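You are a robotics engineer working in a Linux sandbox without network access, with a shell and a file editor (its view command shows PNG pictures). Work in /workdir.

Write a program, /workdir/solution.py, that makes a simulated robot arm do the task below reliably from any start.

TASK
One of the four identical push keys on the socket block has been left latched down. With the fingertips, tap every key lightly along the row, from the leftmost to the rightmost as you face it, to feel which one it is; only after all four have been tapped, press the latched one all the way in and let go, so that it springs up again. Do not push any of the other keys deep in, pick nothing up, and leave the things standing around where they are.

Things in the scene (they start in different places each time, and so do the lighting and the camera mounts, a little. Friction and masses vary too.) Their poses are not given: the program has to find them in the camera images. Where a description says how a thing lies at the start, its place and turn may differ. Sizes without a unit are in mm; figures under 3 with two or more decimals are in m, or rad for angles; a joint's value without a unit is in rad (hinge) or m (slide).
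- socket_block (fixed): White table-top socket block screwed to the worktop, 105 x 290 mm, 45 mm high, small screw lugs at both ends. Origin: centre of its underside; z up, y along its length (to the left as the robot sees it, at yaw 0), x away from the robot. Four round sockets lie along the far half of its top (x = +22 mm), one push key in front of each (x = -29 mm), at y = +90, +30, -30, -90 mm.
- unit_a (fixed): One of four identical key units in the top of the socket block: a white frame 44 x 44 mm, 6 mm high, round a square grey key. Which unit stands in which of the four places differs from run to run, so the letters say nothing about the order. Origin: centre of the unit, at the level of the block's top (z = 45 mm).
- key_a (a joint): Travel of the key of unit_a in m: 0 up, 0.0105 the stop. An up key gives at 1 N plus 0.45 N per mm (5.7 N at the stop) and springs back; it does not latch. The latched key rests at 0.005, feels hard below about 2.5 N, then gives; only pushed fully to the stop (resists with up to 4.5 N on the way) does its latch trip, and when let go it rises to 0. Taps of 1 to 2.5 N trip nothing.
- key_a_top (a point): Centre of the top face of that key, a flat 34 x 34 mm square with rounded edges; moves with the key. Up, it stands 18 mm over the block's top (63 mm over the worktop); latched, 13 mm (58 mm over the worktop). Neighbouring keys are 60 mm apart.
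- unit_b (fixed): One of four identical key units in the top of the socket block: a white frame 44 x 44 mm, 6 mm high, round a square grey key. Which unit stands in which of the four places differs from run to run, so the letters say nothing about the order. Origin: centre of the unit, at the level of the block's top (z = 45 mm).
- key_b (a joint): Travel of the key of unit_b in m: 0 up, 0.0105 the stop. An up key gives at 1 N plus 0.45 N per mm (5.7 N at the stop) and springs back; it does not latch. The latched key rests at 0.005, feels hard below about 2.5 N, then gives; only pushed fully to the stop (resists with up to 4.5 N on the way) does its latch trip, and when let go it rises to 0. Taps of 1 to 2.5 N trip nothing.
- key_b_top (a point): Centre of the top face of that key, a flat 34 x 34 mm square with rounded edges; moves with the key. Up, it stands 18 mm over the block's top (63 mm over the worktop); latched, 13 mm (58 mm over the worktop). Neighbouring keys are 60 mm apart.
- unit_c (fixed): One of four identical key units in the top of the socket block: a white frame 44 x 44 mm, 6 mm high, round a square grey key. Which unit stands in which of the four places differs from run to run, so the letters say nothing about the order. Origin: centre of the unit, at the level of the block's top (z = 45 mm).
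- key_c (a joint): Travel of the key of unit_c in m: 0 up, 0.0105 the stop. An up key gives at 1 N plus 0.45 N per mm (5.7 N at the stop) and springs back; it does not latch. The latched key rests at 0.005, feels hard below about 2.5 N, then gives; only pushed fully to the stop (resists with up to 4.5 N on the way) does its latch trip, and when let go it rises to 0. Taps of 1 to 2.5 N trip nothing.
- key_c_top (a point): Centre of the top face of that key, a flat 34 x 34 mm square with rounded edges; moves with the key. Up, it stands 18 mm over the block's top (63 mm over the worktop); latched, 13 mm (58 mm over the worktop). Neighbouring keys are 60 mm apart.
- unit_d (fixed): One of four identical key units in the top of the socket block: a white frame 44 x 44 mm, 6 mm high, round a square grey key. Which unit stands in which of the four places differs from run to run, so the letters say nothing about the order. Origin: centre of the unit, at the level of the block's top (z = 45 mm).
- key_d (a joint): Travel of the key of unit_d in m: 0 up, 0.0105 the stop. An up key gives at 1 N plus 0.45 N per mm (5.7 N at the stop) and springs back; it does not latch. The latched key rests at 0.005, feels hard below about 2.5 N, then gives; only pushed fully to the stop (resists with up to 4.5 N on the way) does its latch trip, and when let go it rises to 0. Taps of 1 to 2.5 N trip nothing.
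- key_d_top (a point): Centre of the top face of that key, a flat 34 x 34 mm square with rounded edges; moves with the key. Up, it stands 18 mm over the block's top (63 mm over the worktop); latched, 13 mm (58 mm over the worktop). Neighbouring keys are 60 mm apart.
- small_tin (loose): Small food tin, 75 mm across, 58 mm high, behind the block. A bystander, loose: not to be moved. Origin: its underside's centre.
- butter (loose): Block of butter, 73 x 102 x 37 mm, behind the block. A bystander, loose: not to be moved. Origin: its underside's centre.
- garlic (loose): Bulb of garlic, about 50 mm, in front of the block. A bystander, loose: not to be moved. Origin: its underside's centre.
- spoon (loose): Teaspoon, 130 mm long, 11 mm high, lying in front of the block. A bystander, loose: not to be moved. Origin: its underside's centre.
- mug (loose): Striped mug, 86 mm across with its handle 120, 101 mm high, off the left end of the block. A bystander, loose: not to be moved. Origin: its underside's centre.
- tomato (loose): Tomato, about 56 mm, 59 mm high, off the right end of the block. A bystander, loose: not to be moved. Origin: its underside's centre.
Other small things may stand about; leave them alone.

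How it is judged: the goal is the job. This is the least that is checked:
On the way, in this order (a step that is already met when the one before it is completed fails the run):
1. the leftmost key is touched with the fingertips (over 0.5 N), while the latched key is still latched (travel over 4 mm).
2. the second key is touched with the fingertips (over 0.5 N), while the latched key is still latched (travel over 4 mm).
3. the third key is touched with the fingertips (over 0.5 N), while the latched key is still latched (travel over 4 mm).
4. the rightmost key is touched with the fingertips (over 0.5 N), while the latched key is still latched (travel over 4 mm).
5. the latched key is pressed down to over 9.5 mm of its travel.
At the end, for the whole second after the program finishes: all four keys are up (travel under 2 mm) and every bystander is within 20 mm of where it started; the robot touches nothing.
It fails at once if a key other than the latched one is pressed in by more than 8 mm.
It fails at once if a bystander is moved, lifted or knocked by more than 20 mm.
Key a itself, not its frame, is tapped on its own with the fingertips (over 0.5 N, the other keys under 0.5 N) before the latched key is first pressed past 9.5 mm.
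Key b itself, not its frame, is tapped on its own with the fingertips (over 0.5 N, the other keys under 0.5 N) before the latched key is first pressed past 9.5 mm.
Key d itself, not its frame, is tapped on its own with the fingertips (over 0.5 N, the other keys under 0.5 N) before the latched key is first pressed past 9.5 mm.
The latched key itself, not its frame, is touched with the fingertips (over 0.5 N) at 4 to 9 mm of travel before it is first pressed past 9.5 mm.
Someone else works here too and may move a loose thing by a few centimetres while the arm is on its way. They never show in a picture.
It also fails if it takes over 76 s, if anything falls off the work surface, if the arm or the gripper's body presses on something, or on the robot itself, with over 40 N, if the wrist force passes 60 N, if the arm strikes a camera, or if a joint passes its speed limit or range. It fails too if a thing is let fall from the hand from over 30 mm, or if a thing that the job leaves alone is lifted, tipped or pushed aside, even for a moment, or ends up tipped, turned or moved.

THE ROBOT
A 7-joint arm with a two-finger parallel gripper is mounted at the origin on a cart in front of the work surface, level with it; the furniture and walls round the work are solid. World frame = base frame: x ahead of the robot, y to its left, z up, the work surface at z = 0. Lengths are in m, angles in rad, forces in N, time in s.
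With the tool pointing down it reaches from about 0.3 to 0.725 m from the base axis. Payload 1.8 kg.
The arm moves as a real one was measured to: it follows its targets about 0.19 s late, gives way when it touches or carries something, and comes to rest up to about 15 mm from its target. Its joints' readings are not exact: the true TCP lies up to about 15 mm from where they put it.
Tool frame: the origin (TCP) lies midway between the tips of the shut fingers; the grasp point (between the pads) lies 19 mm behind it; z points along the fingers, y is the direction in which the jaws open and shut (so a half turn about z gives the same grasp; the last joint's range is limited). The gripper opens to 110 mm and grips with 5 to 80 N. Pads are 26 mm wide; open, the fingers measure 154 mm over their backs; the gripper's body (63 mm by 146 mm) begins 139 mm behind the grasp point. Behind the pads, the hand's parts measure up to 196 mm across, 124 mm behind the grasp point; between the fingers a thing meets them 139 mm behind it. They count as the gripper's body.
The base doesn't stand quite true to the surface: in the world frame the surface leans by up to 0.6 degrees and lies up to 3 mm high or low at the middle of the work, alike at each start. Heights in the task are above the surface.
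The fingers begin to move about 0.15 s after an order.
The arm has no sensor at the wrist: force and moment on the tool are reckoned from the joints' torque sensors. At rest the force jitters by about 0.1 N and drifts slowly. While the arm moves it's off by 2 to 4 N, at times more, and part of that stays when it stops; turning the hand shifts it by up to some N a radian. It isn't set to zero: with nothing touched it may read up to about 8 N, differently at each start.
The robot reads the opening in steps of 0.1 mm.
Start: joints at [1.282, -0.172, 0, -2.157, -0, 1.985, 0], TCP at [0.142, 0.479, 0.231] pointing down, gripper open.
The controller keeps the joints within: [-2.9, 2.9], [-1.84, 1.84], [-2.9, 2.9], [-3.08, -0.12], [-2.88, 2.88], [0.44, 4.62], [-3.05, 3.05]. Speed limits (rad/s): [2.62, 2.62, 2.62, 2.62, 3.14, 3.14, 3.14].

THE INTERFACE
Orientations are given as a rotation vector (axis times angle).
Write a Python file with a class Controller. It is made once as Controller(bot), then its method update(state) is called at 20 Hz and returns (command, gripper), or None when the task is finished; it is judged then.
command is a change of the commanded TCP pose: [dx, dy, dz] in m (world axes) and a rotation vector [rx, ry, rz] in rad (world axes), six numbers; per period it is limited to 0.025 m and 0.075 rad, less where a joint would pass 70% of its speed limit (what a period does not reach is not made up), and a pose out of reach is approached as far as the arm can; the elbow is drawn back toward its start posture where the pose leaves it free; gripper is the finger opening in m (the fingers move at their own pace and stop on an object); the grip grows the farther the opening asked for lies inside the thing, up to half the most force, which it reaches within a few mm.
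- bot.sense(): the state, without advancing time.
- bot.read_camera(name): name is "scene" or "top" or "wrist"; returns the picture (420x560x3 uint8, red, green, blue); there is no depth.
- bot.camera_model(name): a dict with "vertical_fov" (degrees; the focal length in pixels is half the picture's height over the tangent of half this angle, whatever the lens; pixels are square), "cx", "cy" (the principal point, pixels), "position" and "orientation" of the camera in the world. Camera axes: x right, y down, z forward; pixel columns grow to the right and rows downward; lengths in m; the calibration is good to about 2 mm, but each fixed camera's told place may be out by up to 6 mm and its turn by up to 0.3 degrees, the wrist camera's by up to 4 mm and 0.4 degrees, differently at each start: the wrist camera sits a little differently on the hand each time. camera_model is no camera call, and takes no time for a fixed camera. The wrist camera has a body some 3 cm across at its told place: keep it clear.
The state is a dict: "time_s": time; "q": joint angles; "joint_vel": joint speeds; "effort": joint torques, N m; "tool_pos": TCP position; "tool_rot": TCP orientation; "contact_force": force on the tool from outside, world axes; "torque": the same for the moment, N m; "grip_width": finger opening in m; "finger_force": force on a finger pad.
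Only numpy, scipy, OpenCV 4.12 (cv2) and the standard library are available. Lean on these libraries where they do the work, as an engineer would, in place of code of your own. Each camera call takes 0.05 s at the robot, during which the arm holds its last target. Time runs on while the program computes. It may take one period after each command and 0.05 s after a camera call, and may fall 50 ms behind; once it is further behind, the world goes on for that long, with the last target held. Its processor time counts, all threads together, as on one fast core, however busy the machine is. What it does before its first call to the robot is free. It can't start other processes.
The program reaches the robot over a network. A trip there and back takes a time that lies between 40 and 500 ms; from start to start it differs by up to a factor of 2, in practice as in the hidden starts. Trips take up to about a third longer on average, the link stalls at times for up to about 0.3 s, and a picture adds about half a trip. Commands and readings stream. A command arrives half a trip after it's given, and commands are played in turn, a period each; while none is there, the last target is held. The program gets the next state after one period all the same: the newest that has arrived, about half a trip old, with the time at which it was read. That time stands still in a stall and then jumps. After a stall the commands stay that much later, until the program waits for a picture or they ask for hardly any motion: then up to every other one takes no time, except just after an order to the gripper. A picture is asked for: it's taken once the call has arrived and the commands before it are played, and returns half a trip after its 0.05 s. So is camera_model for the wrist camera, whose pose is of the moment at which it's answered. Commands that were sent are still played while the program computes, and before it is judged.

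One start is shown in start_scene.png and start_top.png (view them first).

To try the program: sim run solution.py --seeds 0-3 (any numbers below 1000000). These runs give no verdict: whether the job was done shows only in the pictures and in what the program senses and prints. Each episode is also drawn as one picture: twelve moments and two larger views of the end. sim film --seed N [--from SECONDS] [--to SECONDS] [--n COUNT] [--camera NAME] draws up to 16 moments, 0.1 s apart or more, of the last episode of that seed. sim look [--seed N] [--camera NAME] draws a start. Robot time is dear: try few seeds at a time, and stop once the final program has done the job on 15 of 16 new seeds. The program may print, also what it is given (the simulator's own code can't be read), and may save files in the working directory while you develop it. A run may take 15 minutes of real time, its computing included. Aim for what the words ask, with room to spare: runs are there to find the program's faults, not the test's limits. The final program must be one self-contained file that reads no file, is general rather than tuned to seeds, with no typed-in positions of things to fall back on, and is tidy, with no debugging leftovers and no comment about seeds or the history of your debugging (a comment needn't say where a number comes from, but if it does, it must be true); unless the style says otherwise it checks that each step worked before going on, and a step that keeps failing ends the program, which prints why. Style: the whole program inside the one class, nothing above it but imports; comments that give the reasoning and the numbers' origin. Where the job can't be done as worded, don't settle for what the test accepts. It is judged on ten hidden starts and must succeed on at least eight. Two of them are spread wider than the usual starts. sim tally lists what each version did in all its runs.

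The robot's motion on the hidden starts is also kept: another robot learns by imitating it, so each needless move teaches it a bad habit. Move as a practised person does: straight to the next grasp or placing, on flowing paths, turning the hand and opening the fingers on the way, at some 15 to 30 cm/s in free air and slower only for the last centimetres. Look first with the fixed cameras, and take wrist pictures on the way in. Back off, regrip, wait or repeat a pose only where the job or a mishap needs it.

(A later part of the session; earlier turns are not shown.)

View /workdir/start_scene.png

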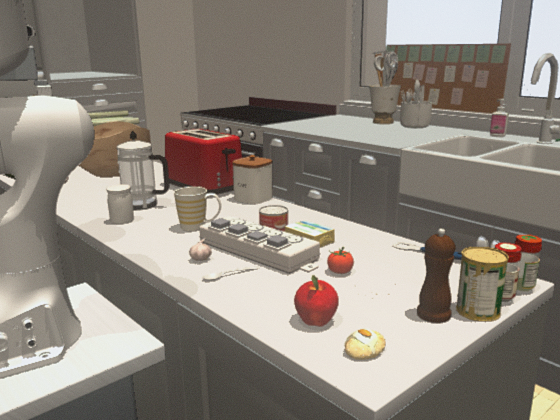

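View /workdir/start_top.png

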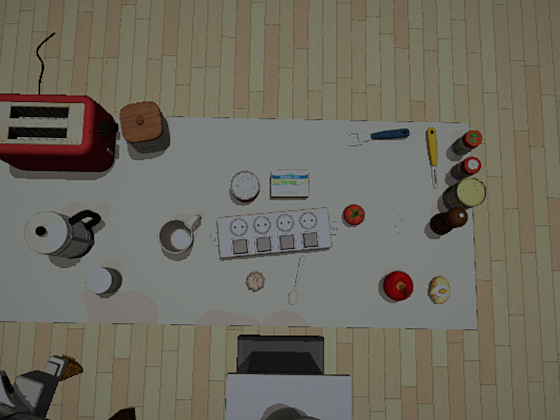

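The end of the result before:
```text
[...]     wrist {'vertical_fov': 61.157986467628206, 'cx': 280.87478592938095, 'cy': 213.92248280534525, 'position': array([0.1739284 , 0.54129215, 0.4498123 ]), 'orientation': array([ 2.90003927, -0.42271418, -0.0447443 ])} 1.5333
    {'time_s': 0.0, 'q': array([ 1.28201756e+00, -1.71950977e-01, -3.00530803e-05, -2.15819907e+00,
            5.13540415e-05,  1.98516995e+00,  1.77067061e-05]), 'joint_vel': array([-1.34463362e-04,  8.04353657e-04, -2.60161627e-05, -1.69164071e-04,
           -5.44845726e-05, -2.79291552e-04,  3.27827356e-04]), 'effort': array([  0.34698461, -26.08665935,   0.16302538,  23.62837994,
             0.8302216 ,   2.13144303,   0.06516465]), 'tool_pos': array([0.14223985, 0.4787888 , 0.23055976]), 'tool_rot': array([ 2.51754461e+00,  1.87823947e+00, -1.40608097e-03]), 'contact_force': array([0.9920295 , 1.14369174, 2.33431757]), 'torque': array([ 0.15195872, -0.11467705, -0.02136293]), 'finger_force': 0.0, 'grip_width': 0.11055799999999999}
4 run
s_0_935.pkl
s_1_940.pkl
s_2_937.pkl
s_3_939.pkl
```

```bash
cd /workdir; cat > v0.py <<'E'
import pickle,glob,cv2,numpy as np
from scipy.spatial.transform import Rotation as R
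out=[]
for f in sorted(glob.glob('data/s_*')):
    d=pickle.load(open(f,'rb'));m=d['top_m']
    xs=np.arange(0.75,0.3,-0.001);ys=np.arange(0.35,-0.3,-0.001)
    X,Y=np.meshgrid(xs,ys,indexing='ij');P=np.stack([X,Y,0*X+.05],-1)
    c=(P-m['position'])@R.from_rotvec(m['orientation']).as_matrix();fo=210/np.tan(np.radians(m['vertical_fov'])/2)
    out.append(cv2.remap(d['top'],(c[...,0]/c[...,2]*fo+m['cx']).astype('f4'),(c[...,1]/c[...,2]*fo+m['cy']).astype('f4'),cv2.INTER_CUBIC))
    Rt=R.from_rotvec(d['st']['tool_rot']);w=d['wrist_m']
    print(Rt.inv().apply(w['position']-d['st']['tool_pos']),(Rt.inv()*R.from_rotvec(w['orientation'])).as_matrix().round(4))
cv2.imwrite('t.png',np.vstack([np.hstack(out[:2]),np.hstack(out[2:])])[...,::-1])
cv2.imwrite('w.png',np.vstack([np.hstack([pickle.load(open(f,'rb'))['wrist'] for f in sorted(glob.glob('data/s_*'))[i:i+2]]) for i in (0,2)])[...,::-1])
E
python3 v0.py
```

View /workdir/t.png

View /workdir/w.png

```text
[ 0.06870618  0.01255679 -0.21934099] [[-7.000e-04 -9.777e-01 -2.101e-01]
 [ 1.000e+00 -7.000e-04  1.000e-04]
 [-3.000e-04 -2.101e-01  9.777e-01]]
[ 0.06871362  0.01256762 -0.21931891] [[-6.000e-04 -9.777e-01 -2.101e-01]
 [ 1.000e+00 -7.000e-04  1.000e-04]
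 [-3.000e-04 -2.101e-01  9.777e-01]]
[ 0.06869062  0.01258068 -0.21932338] [[-7.000e-04 -9.777e-01 -2.101e-01]
 [ 1.000e+00 -7.000e-04  1.000e-04]
 [-2.000e-04 -2.101e-01  9.777e-01]]
[ 0.06870399  0.01256048 -0.21932739] [[-6.000e-04 -9.777e-01 -2.101e-01]
 [ 1.000e+00 -7.000e-04  2.000e-04]
 [-3.000e-04 -2.101e-01  9.777e-01]]
```

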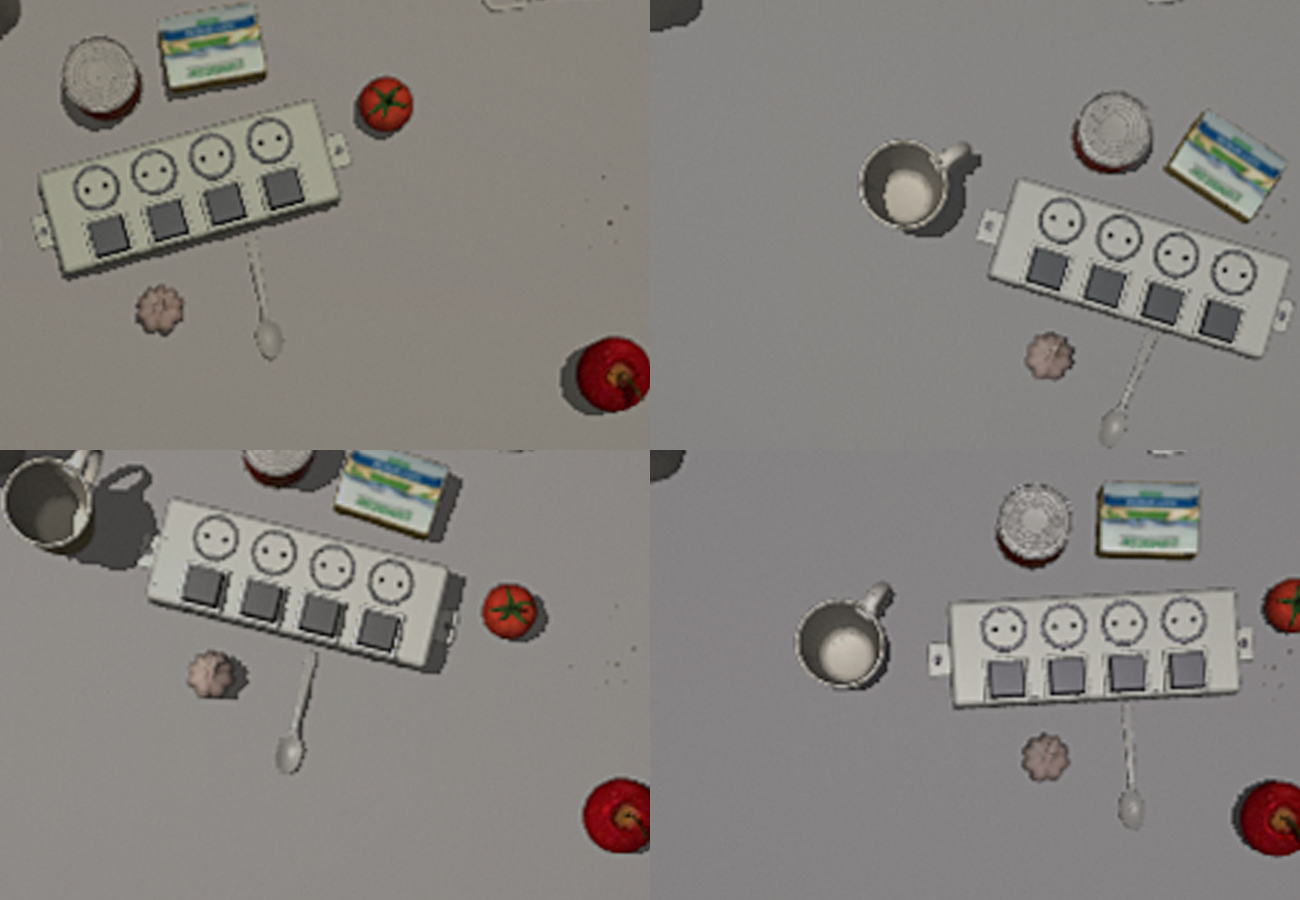

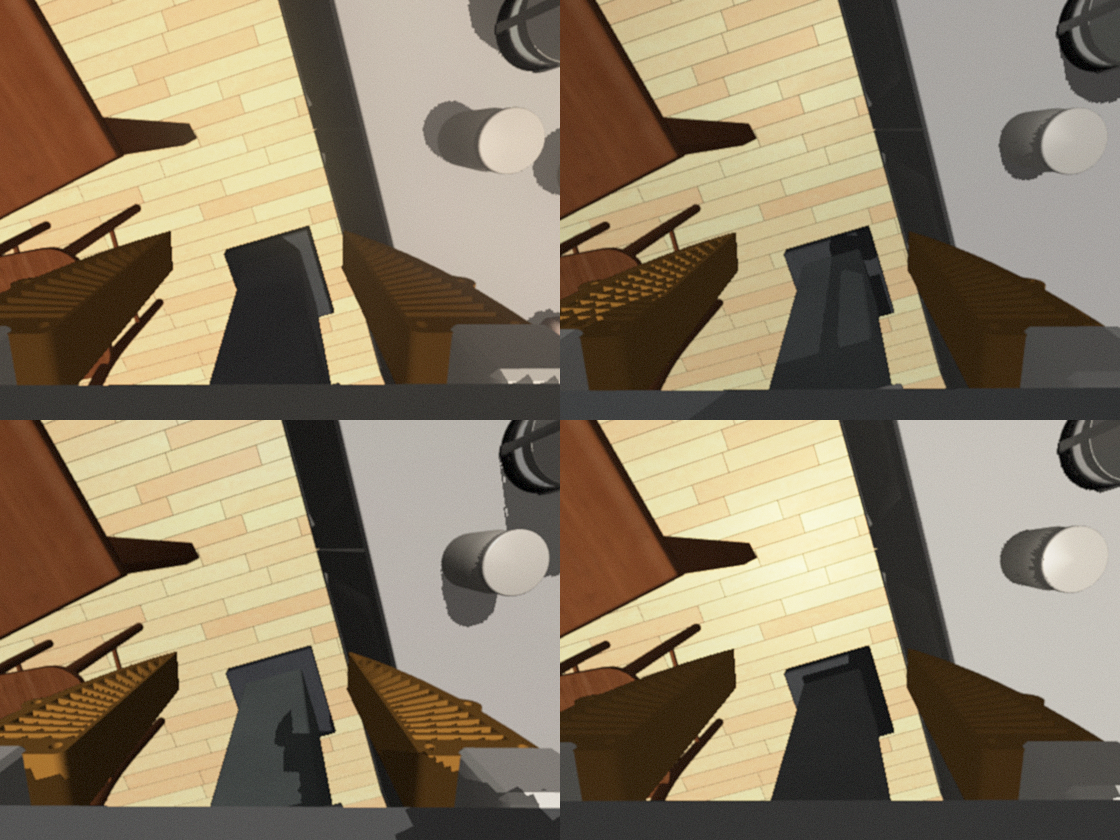

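```bash
cd /workdir; cat > probe1.py <<'E'
import numpy as np, cv2, pickle, os, time
from scipy.spatial.transform import Rotation as R
class Controller:
    def __init__(s,bot):
        s.bot=bot; s.log=[]; s.pics=[]; s.tag=''
        s.g=s.run(); s.st=bot.sense(); s.p=s.st['tool_pos'].copy(); s.R=R.from_rotvec(s.st['tool_rot'])
    def update(s,st):
        s.st=st; s.log.append(dict(st,cmd=s.p.copy(),tag=s.tag))
        try: p,r=next(s.g)
        except StopIteration:
            pickle.dump(dict(log=s.log,pics=s.pics,blk=s.blk),open('/workdir/data/p1_%d.pkl'%(1000*s.blk[0][1]),'wb')); return None
        c=np.r_[p-s.p,(r*s.R.inv()).as_rotvec()]; s.p=p.copy(); s.R=r
        return c,0.0
    def find(s,img,m):
        res=.0025
        u,v=np.meshgrid(np.arange(-.14,.1401,res/4),np.arange(.05,-.0501,-res/4))
        T=np.ones_like(u)
        for y in (-.09,-.03,.03,.09):
            T[(abs(u-y)<.017)&(abs(v+.029)<.017)]=.4
            T[abs(np.hypot(u-y,v-.022)-.021)<.002]=.5
        T=cv2.resize(T.astype('f4'),(113,41),interpolation=cv2.INTER_AREA)
        g=cv2.cvtColor(img,cv2.COLOR_RGB2GRAY).astype('f4')
        fo=210/np.tan(np.radians(m['vertical_fov'])/2);K=np.array([[fo,0,m['cx']],[0,fo,m['cy']],[0,0,1]]);Rc=R.from_rotvec(m['orientation']).as_matrix()
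        best=(-1,)
        for yaw in np.radians(np.arange(-44,45,2)):
            ex=np.array([np.cos(yaw),np.sin(yaw),0]);ey=np.array([-ex[1],ex[0],0])
            o=np.array([.52,0,.055])+ex*.35+ey*.55
            A=np.c_[-ey*res,-ex*res,o]
            H=K@Rc.T@np.c_[A[:,:2],o-m['position']]
            w=cv2.warpPerspective(g,H,(440,280),flags=cv2.WARP_INVERSE_MAP|cv2.INTER_LINEAR)
            _,sc,_,l=cv2.minMaxLoc(cv2.matchTemplate(w,T,cv2.TM_CCOEFF_NORMED))
            if sc>best[0]: best=(sc,A@[l[0]+56,l[1]+20,1],yaw)
        print(best); return best[1],best[2]
    def move(s,p,r,T):
        p0=s.p.copy();r0=s.R;d=(r*r0.inv()).as_rotvec();n=int(T/.05)
        for i in range(1,n+1):
            t=i/n;a=t**3*(10-15*t+6*t*t)
            yield p0+a*(p-p0),R.from_rotvec(a*d)*r0
    def hold(s,T):
        for i in range(int(T/.05)): yield s.p,s.R
    def pic(s):
        t0=s.bot.sense()['time_s']
        im=s.bot.read_camera('wrist');st=s.bot.sense();m=s.bot.camera_model('wrist');s.pics.append((im,m,st));print('pic',t0,st['time_s'],s.bot.sense()['time_s'])
    def run(s):
        c,yaw=s.blk=s.find(s.bot.read_camera('top'),s.bot.camera_model('top'))
        Rb=R.from_euler('z',yaw);r=Rb*R.from_euler('x',np.pi)
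        key=lambda i,h,dx=0: np.r_[c[:2],0]+Rb.apply([-.029+dx,.09-.06*i,.063+h])
        s.tag='fly'
        yield from s.move(key(0,.09,-.04),r,2.6);yield from s.hold(.6);s.pic()
        yield from s.move(key(0,.05,-.03),r,.8);yield from s.hold(.6);s.pic()
        for i,v in enumerate((.01,.01,.005,.02)):
            s.tag='over%d'%i
            yield from s.move(key(i,.025),r,.9);yield from s.hold(.8);s.pic()
            s.tag='down%d'%i
            f0=s.st['contact_force'][2]
            while s.st['contact_force'][2]-f0<3 and s.p[2]>.035: yield s.p-[0,0,v*.05],r
            s.tag='hold%d'%i
            yield from s.hold(1.);s.pic()
            s.tag='up%d'%i
            yield from s.move(key(i,.025),r,.8)
        yield from s.hold(.5)
E
sim run probe1.py --seeds 0-1; ls data pics
```

```text
seed 0: ran (36.42 s, 0.15 s of it while the program computed)
  peaks (forces smoothed over 0.04 s; joint_speed as a share of its limit): {'wrist_N': 7.17, 'joint_speed': 0.28}
  printed:
    (0.8453651666641235, array([ 0.48243574, -0.14007204,  0.055     ]), np.float64(-0.2792526803190927))
    pic 3.575 3.9417 4.2
    pic 5.5417 5.9 6.1583
    pic 7.8333 8.2583 8.4583
    pic 10.8917 11.3 11.5333
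    pic 14.025 14.4833 14.7417
    pic 19.4833 19.875 20.1083
    pic 22.6 23.1167 23.3167
    pic 26.775 27.2083 27.45
    pic 29.9417 30.525 30.775
    pic 32.8167 33.3833 33.575
seed 1: ran (40.15 s, 0.12 s of it while the program computed)
  peaks (forces smoothed over 0.04 s; joint_speed as a share of its limit): {'wrist_N': 6.45, 'joint_speed': 0.15}
  printed:
    (0.8244158029556274, array([0.56483208, 0.16109806, 0.055     ]), np.float64(0.2792526803190927))
    pic 3.5167 3.9083 4.0917
    pic 5.45 5.825 6.025
    pic 7.7333 8.0917 8.3083
    pic 12.05 12.4833 12.6667
    pic 15.1833 15.6083 15.8333
    pic 19.9167 20.2833 20.475
    pic 22.975 23.35 23.5417
    pic 30.7333 31.05 31.275
    pic 33.7917 34.175 34.375
    pic 36.7583 37.1 37.3417
seed 0 drawn, picture: /workdir/pics/film_6_0.png
seed 1 drawn, picture: /workdir/pics/film_6_1.png
2 run
data:
p1_-140.pkl
p1_161.pkl
s_0_935.pkl
s_1_940.pkl
s_2_937.pkl
s_3_939.pkl

pics:
film_6_0.png
film_6_1.png
look_1.png
look_2.png
```

```bash
cd /workdir; python3 -c "import matplotlib; print(matplotlib.__version__)"; cat > v1.py <<'E'
import pickle,sys,cv2,numpy as np
d=pickle.load(open(sys.argv[1],'rb'))
P=[p[0] for p in d['pics']]
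cv2.imwrite('w.png',np.vstack([np.hstack(P[i:i+3]) for i in (0,3,6)])[...,::-1])
for l in d['log']:
    if l['tag']!='fly': print(l['tag'],'%.2f'%l['time_s'],(l['cmd']*1e3).round(1)[2],(l['tool_pos']*1e3).round(2)[2],((l['tool_pos']-l['cmd'])*1e3).round(1),l['contact_force'].round(2),round(l['finger_force'],1))
E
python3 v1.py data/p1_-140.pkl | awk 'NR%2==0'
```

View /workdir/w.png

View /workdir/pics/film_6_0.png

```text
over0 6.19 113.0 112.57 [-4.3 -2.8 -0.4] [ 7.77 -8.25 -2.85] 0.0
over0 6.28 112.1 112.57 [-5.3 -2.5  0.5] [ 7.76 -8.25 -2.91] 0.0
over0 6.38 109.6 112.6 [-8.1 -1.7  3. ] [ 7.89 -8.21 -2.8 ] 0.0
over0 6.46 105.5 112.56 [-12.9  -0.4   7. ] [ 7.84 -8.23 -2.78] 0.0
over0 6.59 100.5 112.6 [-18.7   1.4  12.1] [ 7.73 -8.12 -2.79] 0.0
over0 6.70 95.5 112.58 [-23.9   3.1  17.1] [ 7.92 -7.07 -2.74] 0.0
over0 6.80 91.4 111.24 [-27.2   4.2  19.9] [ 5.41 -7.11 -2.66] 0.0
over0 6.90 88.9 108.11 [-27.9   4.3  19.2] [ 6.24 -6.92  0.23] 0.0
over0 7.00 88.0 103.6 [-25.6   3.4  15.6] [ 5.39 -7.72 -2.81] 0.0
over0 7.11 88.0 98.22 [-20.6   1.7  10.2] [ 5.68 -6.96 -1.42] 0.0
over0 7.21 88.0 93.41 [-16.    0.1   5.4] [ 7.69 -6.45 -2.83] 0.0
over0 7.29 88.0 90.06 [-12.8  -0.9   2.1] [ 7.72 -8.95 -3.  ] 0.0
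over0 7.39 88.0 87.34 [-10.4  -1.7  -0.7] [ 7.86 -8.88 -2.47] 0.0
over0 7.50 88.0 86.12 [-9.1 -2.  -1.9] [ 8.78 -8.98 -2.65] 0.0
over0 7.59 88.0 86.18 [-8.4 -2.  -1.8] [ 8.93 -8.11 -2.96] 0.0
over0 7.67 88.0 86.39 [-8.1 -1.9 -1.6] [ 9.25 -7.64 -3.08] 0.0
over0 7.80 88.0 86.66 [-7.8 -2.  -1.3] [ 9.4  -7.21 -3.45] 0.0
down0 8.52 87.5 86.76 [-7.7 -2.2 -0.7] [ 9.29 -7.49 -2.99] 0.0
down0 8.62 86.5 86.77 [-7.7 -2.2  0.3] [ 9.31 -7.54 -3.05] 0.0
down0 8.72 85.5 86.73 [-7.8 -2.2  1.2] [ 9.27 -7.5  -2.95] 0.0
down0 8.82 84.5 86.77 [-7.7 -2.1  2.3] [ 9.21 -7.4  -3.  ] 0.0
down0 8.91 83.5 86.75 [-7.7 -2.1  3.2] [ 9.27 -7.5  -2.8 ] 0.0
down0 9.02 82.5 86.46 [-7.8 -2.1  4. ] [ 8.31 -8.16 -2.66] 0.0
down0 9.12 81.5 85.86 [-7.8 -2.1  4.4] [ 7.91 -8.74 -2.59] 0.0
down0 9.22 80.5 85.02 [-7.7 -2.1  4.5] [ 7.82 -8.64 -1.78] 0.0
down0 9.26 79.5 84.62 [-7.6 -2.1  5.1] [ 7.66 -8.5  -0.9 ] 0.0
down0 9.38 78.5 83.49 [-7.4 -2.1  5. ] [ 8.73 -7.89 -1.41] 0.0
down0 9.50 77.5 82.28 [-7.1 -2.2  4.8] [ 8.49 -8.42 -2.49] 0.0
down0 9.61 76.5 81.24 [-6.9 -2.2  4.7] [ 7.55 -9.25 -1.8 ] 0.0
down0 9.71 75.5 80.33 [-6.7 -2.2  4.8] [  7.26 -10.23  -1.9 ] 0.0
down0 9.81 74.5 79.41 [-6.6 -2.3  4.9] [  7.86 -10.55  -1.15] 0.0
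down0 9.93 73.5 78.4 [-6.3 -2.3  4.9] [  7.77 -10.39   0.43] 0.0
hold0 10.03 73.5 77.5 [-6.2 -2.4  4. ] [  6.41 -10.52  -0.82] 0.0
hold0 10.10 73.5 76.81 [-6.  -2.3  3.3] [ 7.27 -9.2   0.35] 0.0
hold0 10.22 73.5 75.64 [-5.8 -2.4  2.1] [ 7.75 -9.67 -0.89] 0.0
hold0 10.32 73.5 74.83 [-5.6 -2.4  1.3] [ 8.07 -9.95 -0.47] 0.0
hold0 10.39 73.5 74.32 [-5.6 -2.4  0.8] [ 7.63 -9.21 -0.8 ] 0.0
hold0 10.52 73.5 73.92 [-5.6 -2.5  0.4] [ 7.78 -8.54 -0.86] 0.0
hold0 10.62 73.5 73.92 [-5.6 -2.4  0.4] [ 7.77 -8.65 -0.59] 0.0
hold0 10.68 73.5 73.93 [-5.6 -2.4  0.4] [ 7.94 -8.7  -0.63] 0.0
hold0 10.82 73.5 73.97 [-5.5 -2.5  0.5] [ 7.8  -8.67 -0.52] 0.0
hold0 10.89 73.5 73.96 [-5.6 -2.5  0.5] [ 7.79 -8.68 -0.37] 0.0
up0 11.63 73.7 73.93 [-5.6 -2.5  0.2] [ 7.58 -8.64 -0.64] 0.0
up0 11.70 75.0 73.95 [-5.6 -2.5 -1. ] [ 7.67 -8.64 -0.77] 0.0
up0 11.82 77.5 73.95 [-5.6 -2.5 -3.5] [ 7.8  -8.61 -0.69] 0.0
up0 11.93 80.8 73.93 [-5.6 -2.5 -6.8] [ 7.92 -8.6  -0.77] 0.0
up0 12.02 84.0 73.95 [ -5.6  -2.5 -10.1] [ 7.9  -8.67 -0.87] 0.0
up0 12.12 86.5 73.94 [ -5.6  -2.5 -12.6] [ 7.95 -8.66 -0.8 ] 0.0
up0 12.24 87.8 74.0 [ -5.5  -2.5 -13.8] [ 7.61 -8.41 -0.7 ] 0.0
up0 12.33 88.0 74.64 [ -4.6  -2.6 -13.4] [ 6.73 -7.34 -0.75] 0.0
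over1 12.43 88.0 75.92 [ -2.8  -2.1 -12.1] [ 6.4  -8.21 -2.5 ] 0.0
over1 12.50 88.0 77.34 [ -0.3   1.5 -10.7] [ 9.03 -7.73 -2.19] 0.0
over1 12.64 88.0 79.77 [ 3.7  9.  -8.2] [ 7.75 -7.27 -2.61] 0.0
over1 12.72 88.0 80.54 [ 7.2 19.7 -7.5] [ 8.06 -7.3  -3.06] 0.0
over1 12.84 88.0 80.98 [10.8 30.9 -7. ] [ 8.58 -6.72 -2.67] 0.0
over1 12.94 88.0 80.98 [13.6 39.1 -7. ] [ 8.37 -7.83 -2.24] 0.0
over1 12.98 88.0 81.02 [15.6 44.8 -7. ] [ 8.87 -7.77 -2.34] 0.0
over1 13.12 88.0 81.22 [15.3 37.1 -6.8] [ 7.32 -6.86 -1.54] 0.0
over1 13.22 88.0 81.59 [13.6 25.7 -6.4] [ 8.05 -8.45 -2.8 ] 0.0
over1 13.33 88.0 82.04 [11.  12.1 -6. ] [ 4.4  -7.77 -1.7 ] 0.0
over1 13.44 88.0 82.33 [ 8.4  1.5 -5.7] [ 5.03 -6.01 -2.57] 0.0
over1 13.53 88.0 82.4 [ 7.1 -3.1 -5.6] [ 6.02 -6.28 -1.47] 0.0
over1 13.61 88.0 82.46 [ 6.4 -4.7 -5.5] [ 7.58 -7.74 -2.05] 0.0
over1 13.68 88.0 82.43 [ 6.2 -4.7 -5.6] [ 7.69 -7.81 -2.52] 0.0
over1 13.82 88.0 82.41 [ 6.  -4.7 -5.6] [ 8.2  -7.86 -2.67] 0.0
over1 13.91 88.0 82.4 [ 6.  -4.6 -5.6] [ 8.   -7.7  -2.31] 0.0
over1 14.03 88.0 82.39 [ 6.1 -4.3 -5.6] [ 7.73 -7.5  -2.63] 0.0
down1 14.85 87.0 82.41 [ 6.2 -4.  -4.6] [ 7.26 -8.16 -2.26] 0.0
down1 14.93 86.0 82.38 [ 6.1 -3.9 -3.6] [ 7.34 -8.17 -2.3 ] 0.0
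down1 15.03 85.0 82.41 [ 6.2 -3.9 -2.6] [ 7.24 -8.13 -2.24] 0.0
down1 15.14 84.0 82.27 [ 6.  -3.9 -1.7] [ 6.68 -8.22 -2.08] 0.0
down1 15.25 83.0 81.92 [ 5.5 -3.8 -1.1] [ 7.38 -8.67 -1.64] 0.0
down1 15.34 82.0 81.48 [ 4.9 -3.7 -0.5] [ 7.58 -9.   -2.13] 0.0
down1 15.42 81.0 81.07 [ 4.3 -3.6  0.1] [ 6.95 -9.15 -2.41] 0.0
down1 15.54 80.0 80.47 [ 3.5 -3.4  0.5] [ 6.93 -9.9  -2.62] 0.0
down1 15.65 79.0 80.01 [ 2.9 -3.3  1. ] [ 9.   -9.38 -2.91] 0.0
down1 15.75 78.0 79.53 [ 2.2 -3.2  1.5] [ 9.67 -8.6  -2.43] 0.0
down1 15.83 77.0 79.11 [ 1.6 -3.1  2.1] [ 8.2  -8.57 -2.72] 0.0
down1 15.91 76.0 78.74 [ 1.1 -3.   2.7] [ 7.65 -7.4  -2.57] 0.0
down1 16.04 75.0 78.07 [ 0.2 -2.8  3.1] [ 8.46 -7.56 -2.3 ] 0.0
down1 16.14 74.0 77.58 [-0.5 -2.7  3.6] [ 7.73 -7.19 -2.3 ] 0.0
down1 16.24 73.0 77.08 [-1.2 -2.5  4.1] [ 8.05 -7.37 -1.54] 0.0
down1 16.34 72.0 76.56 [-1.9 -2.4  4.6] [ 6.92 -7.91 -0.83] 0.0
down1 16.40 71.0 76.26 [-2.3 -2.3  5.3] [ 6.62 -8.07 -1.77] 0.0
down1 16.55 70.0 75.56 [-3.1 -2.1  5.6] [ 8.67 -7.25 -2.17] 0.0
down1 16.65 69.0 74.94 [-3.4 -2.1  5.9] [ 8.   -6.83 -2.36] 0.0
down1 16.73 68.0 74.34 [-3.4 -2.1  6.3] [ 7.59 -7.01 -2.8 ] 0.0
down1 16.83 67.0 73.26 [-3.6 -2.   6.3] [ 7.99 -7.3  -2.87] 0.0
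down1 16.90 66.0 72.58 [-3.6 -2.1  6.6] [ 8.87 -8.28 -2.24] 0.0
down1 17.05 65.0 70.95 [-3.6 -2.   5.9] [ 8.33 -8.38 -1.17] 0.0
down1 17.14 64.0 70.02 [-3.6 -2.1  6. ] [ 8.04 -8.11 -0.88] 0.0
down1 17.24 63.0 69.04 [-3.5 -2.1  6. ] [ 7.47 -8.76 -1.58] 0.0
down1 17.32 62.0 68.25 [-3.6 -2.1  6.3] [ 7.53 -8.88 -1.92] 0.0
down1 17.44 61.0 67.03 [-3.5 -2.   6. ] [  7.4  -10.59  -2.03] 0.0
down1 17.53 60.0 66.12 [-3.5 -2.   6.1] [  6.78 -11.47  -3.46] 0.0
down1 17.64 59.0 65.06 [-3.5 -2.1  6.1] [  6.31 -10.87  -4.7 ] 0.0
down1 17.74 58.0 64.05 [-3.5 -2.1  6. ] [ 5.18 -9.19 -3.52] 0.0
down1 17.82 57.0 63.31 [-3.5 -2.1  6.3] [ 5.55 -8.28 -2.89] 0.1
down1 17.92 56.0 62.84 [-3.4 -2.1  6.8] [ 5.39 -7.92 -1.51] 1.1
down1 18.03 55.0 62.85 [-3.4 -2.1  7.8] [ 5.77 -8.07 -0.88] 1.1
down1 18.14 54.0 62.66 [-3.4 -2.1  8.7] [ 6.02 -7.88 -0.8 ] 1.1
down1 18.23 53.0 62.27 [-3.4 -2.1  9.3] [ 5.31 -8.54 -0.86] 1.2
down1 18.34 52.0 61.64 [-3.4 -2.1  9.6] [ 6.03 -9.65 -0.9 ] 1.3
down1 18.38 51.0 61.37 [-3.4 -2.  10.4] [ 5.85 -9.32 -0.18] 1.4
hold1 18.54 50.5 60.23 [-3.4 -2.   9.7] [ 6.69 -9.18  2.02] 1.6
hold1 18.64 50.5 59.56 [-3.4 -2.   9.1] [ 6.11 -8.86  1.48] 1.7
hold1 18.73 50.5 59.08 [-3.4 -2.   8.6] [ 5.39 -8.82  1.26] 1.8
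hold1 18.82 50.5 58.61 [-3.3 -2.   8.1] [ 5.64 -8.42  1.32] 1.9
hold1 18.91 50.5 58.02 [-3.4 -2.   7.5] [ 7.14 -9.6   1.46] 1.9
hold1 19.04 50.5 57.36 [-3.4 -2.   6.9] [ 7.55 -9.99  0.92] 1.6
hold1 19.14 50.5 57.13 [-3.4 -2.   6.6] [ 6.4  -9.12  4.85] 3.4
hold1 19.23 50.5 57.14 [-3.3 -2.   6.6] [ 6.57 -8.71  4.54] 3.4
hold1 19.32 50.5 57.18 [-3.3 -2.   6.7] [ 6.25 -8.7   4.56] 3.4
hold1 19.45 50.5 57.17 [-3.3 -2.   6.7] [ 6.24 -8.68  4.37] 3.4
up1 20.16 50.6 57.15 [-3.3 -2.   6.6] [ 6.56 -8.34  4.56] 3.4
up1 20.26 52.3 57.16 [-3.3 -2.1  4.8] [ 6.55 -8.33  4.49] 3.4
up1 20.31 57.3 57.15 [-3.4 -2.1 -0.1] [ 6.46 -8.33  4.51] 3.4
up1 20.46 64.9 57.16 [-3.3 -2.  -7.7] [ 6.56 -8.41  4.47] 3.4
up1 20.52 73.6 57.16 [ -3.3  -2.  -16.4] [ 6.64 -8.42  4.47] 3.4
up1 20.64 81.2 57.5 [ -3.1  -2.1 -23.7] [ 6.37 -8.34  2.84] 3.1
up1 20.74 86.2 58.87 [ -2.6  -2.2 -27.3] [ 5.56 -7.48  2.62] 2.5
up1 20.83 87.9 61.68 [ -2.7  -2.2 -26.2] [ 5.8  -8.58  1.06] 1.7
over2 20.95 88.0 67.62 [ -2.   -2.3 -20.4] [ 6.48 -7.45 -3.66] 0.4
over2 21.03 88.0 72.51 [  0.1  -0.7 -15.5] [ 7.74 -7.5  -3.47] 0.0
over2 21.13 88.0 77.59 [  3.2   4.7 -10.4] [ 7.34 -8.67 -2.6 ] 0.0
over2 21.23 88.0 80.7 [ 6.5 14.  -7.3] [ 7.28 -8.2  -0.98] 0.0
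over2 21.32 88.0 81.73 [ 9.8 25.5 -6.3] [ 6.36 -6.34 -1.78] 0.0
over2 21.46 88.0 81.72 [12.3 35.1 -6.3] [ 7.03 -4.74 -3.  ] 0.0
over2 21.55 88.0 81.67 [13.8 40.4 -6.3] [ 8.75 -5.45 -3.36] 0.0
over2 21.65 88.0 81.67 [13.3 38.  -6.3] [ 8.06 -5.96 -3.1 ] 0.0
over2 21.73 88.0 81.63 [11.6 31.7 -6.4] [ 7.69 -7.16 -2.62] 0.0
over2 21.79 88.0 81.64 [ 9.4 24.1 -6.4] [ 8.44 -5.45 -1.41] 0.0
over2 21.93 88.0 81.61 [ 5.  10.1 -6.4] [ 7.99 -7.55 -0.31] 0.0
over2 22.05 88.0 81.61 [ 1.8  0.8 -6.4] [ 6.62 -7.24 -1.35] 0.0
over2 22.15 88.0 81.6 [ 0.6 -2.3 -6.4] [ 7.81 -7.69 -2.65] 0.0
over2 22.15 88.0 81.6 [ 0.6 -2.3 -6.4] [ 7.81 -7.69 -2.65] 0.0
over2 22.36 88.0 81.6 [ 0.5 -2.7 -6.4] [ 7.73 -7.25 -2.62] 0.0
over2 22.39 88.0 81.6 [ 0.5 -2.6 -6.4] [ 7.94 -6.87 -2.8 ] 0.0
over2 22.55 88.0 81.58 [ 0.5 -2.7 -6.4] [ 8.06 -6.98 -2.88] 0.0
down2 23.37 87.8 81.62 [ 0.6 -2.4 -6.1] [ 7.85 -7.88 -2.32] 0.0
down2 23.46 87.3 81.63 [ 0.6 -2.4 -5.6] [ 7.86 -7.87 -2.27] 0.0
down2 23.53 86.8 81.62 [ 0.6 -2.4 -5.1] [ 7.81 -7.84 -2.33] 0.0
down2 23.67 86.3 81.63 [ 0.6 -2.4 -4.6] [ 7.79 -8.08 -2.41] 0.0
down2 23.72 85.8 81.64 [ 0.6 -2.4 -4.1] [ 7.74 -8.06 -2.29] 0.0
down2 23.87 85.2 81.62 [ 0.6 -2.3 -3.6] [ 7.73 -8.11 -2.43] 0.0
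down2 23.93 84.8 81.61 [ 0.6 -2.4 -3.1] [ 7.85 -7.97 -2.53] 0.0
down2 24.06 84.2 81.62 [ 0.6 -2.4 -2.6] [ 7.88 -8.14 -2.9 ] 0.0
down2 24.06 83.8 81.62 [ 0.6 -2.4 -2.1] [ 7.88 -8.14 -2.9 ] 0.0
down2 24.06 83.2 81.62 [ 0.6 -2.4 -1.6] [ 7.88 -8.14 -2.9 ] 0.0
down2 24.34 82.8 81.64 [ 0.6 -2.5 -1.1] [ 8.24 -8.5  -2.62] 0.0
down2 24.43 82.2 81.61 [ 0.6 -2.5 -0.6] [ 8.27 -8.54 -2.48] 0.0
down2 24.50 81.8 81.64 [ 0.6 -2.5 -0.1] [ 8.01 -8.46 -2.57] 0.0
down2 24.66 81.2 81.65 [ 0.6 -2.6  0.4] [ 8.01 -8.17 -2.44] 0.0
down2 24.75 80.8 81.61 [ 0.5 -2.5  0.9] [ 7.75 -8.2  -2.47] 0.0
down2 24.87 80.2 81.64 [ 0.6 -2.6  1.4] [ 7.78 -8.18 -2.46] 0.0
down2 24.95 79.8 81.63 [ 0.5 -2.6  1.9] [ 7.74 -8.22 -2.52] 0.0
down2 25.06 79.2 81.65 [ 0.5 -2.6  2.4] [ 7.81 -8.34 -2.51] 0.0
down2 25.13 78.8 81.6 [ 0.5 -2.6  2.9] [ 7.99 -8.23 -2.72] 0.0
down2 25.23 78.2 81.42 [ 0.4 -2.6  3.2] [ 7.5  -8.25 -2.96] 0.0
down2 25.35 77.8 80.94 [ 0.2 -2.5  3.2] [ 7.5  -7.81 -2.85] 0.0
down2 25.46 77.2 80.43 [-0.1 -2.5  3.2] [ 8.23 -8.23 -2.39] 0.0
down2 25.56 76.8 79.92 [-0.3 -2.4  3.2] [ 7.55 -8.63 -1.32] 0.0
down2 25.66 76.2 79.46 [-0.6 -2.3  3.2] [ 8.24 -8.46 -1.12] 0.0
down2 25.73 75.8 79.14 [-0.8 -2.3  3.4] [ 8.01 -8.39 -0.11] 0.0
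hold2 25.78 75.5 78.92 [-0.9 -2.3  3.4] [ 7.84 -8.5   0.32] 0.0
hold2 25.78 75.5 78.92 [-0.9 -2.3  3.4] [ 7.84 -8.5   0.32] 0.0
hold2 26.05 75.5 77.81 [-1.5 -2.1  2.3] [ 8.05 -8.42  1.17] 0.0
hold2 26.14 75.5 77.37 [-1.7 -2.1  1.9] [ 8.39 -9.2   0.28] 0.0
hold2 26.25 75.5 76.91 [-1.9 -2.   1.4] [ 7.78 -9.32 -0.1 ] 0.0
hold2 26.32 75.5 76.66 [-2.  -2.   1.2] [ 7.43 -9.4  -0.74] 0.0
hold2 26.40 75.5 76.4 [-2.2 -1.9  0.9] [ 6.96 -9.56 -1.  ] 0.0
hold2 26.56 75.5 76.17 [-2.3 -1.9  0.7] [ 6.95 -9.73 -0.85] 0.0
hold2 26.65 75.5 76.17 [-2.3 -1.9  0.7] [ 6.87 -9.98 -0.95] 0.0
hold2 26.73 75.5 76.16 [-2.3 -1.9  0.7] [ 6.89 -9.99 -0.94] 0.0
up2 27.50 75.5 76.18 [-2.3 -2.   0.7] [ 7.12 -9.9  -1.13] 0.0
up2 27.59 76.1 76.18 [-2.3 -2.   0.1] [ 7.1  -9.88 -1.03] 0.0
up2 27.69 77.8 76.16 [-2.3 -1.9 -1.6] [ 7.12 -9.9  -1.18] 0.0
up2 27.79 80.3 76.19 [-2.3 -2.  -4.1] [ 7.06 -9.93 -1.16] 0.0
up2 27.88 83.2 76.16 [-2.3 -2.  -7. ] [ 7.06 -9.91 -1.17] 0.0
up2 27.99 85.7 76.17 [-2.3 -2.  -9.6] [ 6.94 -9.93 -1.13] 0.0
up2 28.10 87.4 76.19 [ -2.3  -2.  -11.2] [ 7.06 -9.91 -1.01] 0.0
up2 28.20 88.0 76.17 [ -2.3  -2.  -11.8] [ 6.96 -9.85 -1.28] 0.0
over3 28.29 88.0 76.32 [ -2.2  -2.  -11.7] [ 6.97 -9.44 -1.21] 0.0
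over3 28.39 88.0 77.2 [ -1.1  -0.2 -10.8] [ 8.28 -9.14 -1.65] 0.0
over3 28.42 88.0 77.56 [  0.8   5.4 -10.4] [ 7.67 -9.04 -1.67] 0.0
over3 28.42 88.0 77.56 [  3.5  14.9 -10.4] [ 7.67 -9.04 -1.67] 0.0
over3 28.70 88.0 80.65 [ 8.5 25.6 -7.3] [ 9.12 -7.44 -2.9 ] 0.0
over3 28.76 88.0 80.82 [11.9 37.  -7.2] [ 9.21 -6.99 -2.5 ] 0.0
over3 28.89 88.0 80.82 [14.5 46.1 -7.2] [ 8.62 -6.92 -2.87] 0.0
over3 28.97 88.0 80.83 [15.9 51.3 -7.2] [ 8.51 -6.78 -2.24] 0.0
over3 29.07 88.0 80.8 [15.3 50.1 -7.2] [ 9.18 -6.81 -2.83] 0.0
over3 29.18 88.0 81.04 [13.1 43.7 -7. ] [ 7.63 -6.97 -3.3 ] 0.0
over3 29.29 88.0 81.8 [ 9.2 31.3 -6.2] [ 7.37 -7.31 -3.26] 0.0
over3 29.38 88.0 82.71 [ 5.5 20.  -5.3] [ 7.27 -7.78 -3.87] 0.0
over3 29.50 88.0 83.91 [ 1.1  7.4 -4.1] [ 6.78 -8.69 -2.01] 0.0
over3 29.58 88.0 84.61 [-1.1  1.5 -3.4] [ 5.26 -6.96 -2.92] 0.0
over3 29.68 88.0 85.06 [-2.2 -1.6 -2.9] [ 8.6  -7.64 -3.98] 0.0
over3 29.78 88.0 85.11 [-2.3 -1.9 -2.9] [ 8.71 -6.73 -3.85] 0.0
over3 29.89 88.0 85.08 [-2.3 -1.8 -2.9] [ 8.55 -6.68 -3.76] 0.0
down3 30.82 87.0 85.09 [-2.1 -1.3 -1.9] [ 9.52 -7.18 -2.91] 0.0
down3 30.91 85.0 85.1 [-2.1 -1.3  0.1] [ 9.46 -7.24 -2.78] 0.0
down3 31.03 83.0 85.09 [-2.1 -1.3  2.1] [ 9.52 -7.33 -2.87] 0.0
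down3 31.11 81.0 85.1 [-2.1 -1.2  4.1] [ 9.51 -7.29 -2.79] 0.0
down3 31.18 79.0 85.04 [-2.1 -1.2  6. ] [ 9.7  -7.21 -2.77] 0.0
down3 31.27 77.0 84.53 [-2.3 -1.2  7.5] [10.26 -7.52 -3.11] 0.0
down3 31.42 75.0 82.67 [-3.2 -0.8  7.7] [ 9.27 -7.73 -2.87] 0.0
down3 31.52 73.0 80.87 [-4.1 -0.4  7.9] [ 8.05 -7.54 -1.32] 0.0
down3 31.62 71.0 79.0 [-5.  -0.1  8. ] [ 7.24 -8.9  -0.92] 0.0
down3 31.71 69.0 77.47 [-5.8  0.3  8.5] [ 8.33 -8.03 -1.21] 0.0
down3 31.82 67.0 75.7 [-6.6  0.6  8.7] [ 7.89 -8.54 -0.42] 0.0
hold3 31.82 67.0 75.7 [-6.6  0.6  8.7] [ 7.89 -8.54 -0.42] 0.0
hold3 32.01 67.0 72.52 [-7.   0.8  5.5] [ 8.85 -7.69 -0.8 ] 0.0
hold3 32.12 67.0 70.52 [-6.8  0.6  3.5] [ 8.81 -8.62 -1.2 ] 0.0
hold3 32.19 67.0 69.65 [-6.8  0.6  2.6] [ 7.93 -8.62 -1.06] 0.0
hold3 32.33 67.0 68.36 [-6.6  0.4  1.4] [ 7.24 -7.81 -0.82] 0.0
hold3 32.43 67.0 67.66 [-6.5  0.4  0.7] [ 7.63 -7.47 -1.46] 0.0
hold3 32.51 67.0 67.46 [-6.4  0.4  0.5] [ 7.13 -7.47 -1.25] 0.3
hold3 32.57 67.0 67.46 [-6.4  0.4  0.5] [ 7.19 -7.64 -1.14] 0.3
hold3 32.69 67.0 67.45 [-6.5  0.4  0.5] [ 6.93 -7.92 -0.92] 0.3
hold3 32.82 67.0 67.46 [-6.4  0.4  0.5] [ 6.73 -7.84 -0.66] 0.3
up3 33.69 67.3 67.47 [-6.4  0.4  0.1] [ 6.6  -7.62 -0.68] 0.3
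up3 33.78 69.2 67.46 [-6.4  0.4 -1.7] [ 6.61 -7.64 -0.67] 0.3
up3 33.89 72.8 67.45 [-6.5  0.4 -5.3] [ 6.62 -7.73 -0.51] 0.3
up3 33.99 77.5 67.44 [ -6.5   0.4 -10.1] [ 6.65 -7.79 -0.63] 0.3
up3 34.08 82.2 67.43 [ -6.5   0.4 -14.8] [ 6.57 -7.69 -0.59] 0.3
up3 34.16 85.8 67.48 [ -6.4   0.4 -18.3] [ 6.61 -7.7  -0.49] 0.3
up3 34.29 87.7 68.11 [ -5.6  -0.  -19.6] [ 7.   -7.64 -1.61] 0.0
up3 34.39 88.0 69.88 [ -3.6  -1.  -18.1] [ 8.39 -8.75 -3.85] 0.0
up3 34.39 88.0 69.88 [ -3.6  -1.  -18.1] [ 8.39 -8.75 -3.85] 0.0
up3 34.53 88.0 74.34 [ -0.5  -2.7 -13.7] [ 6.71 -8.07 -1.5 ] 0.0
up3 34.66 88.0 78.39 [ 0.5 -3.2 -9.6] [ 7.8  -6.08 -0.52] 0.0
up3 34.78 88.0 80.69 [ 0.7 -3.3 -7.3] [ 7.91 -7.9  -1.46] 0.0
up3 34.89 88.0 81.26 [ 0.7 -3.2 -6.7] [ 7.9  -8.07 -1.8 ] 0.0
Traceback (most recent call last):
  File "<string>", line 1, in <module>
    import matplotlib; print(matplotlib.__version__)
    ^^^^^^^^^^^^^^^^^
ModuleNotFoundError: No module named 'matplotlib'
```

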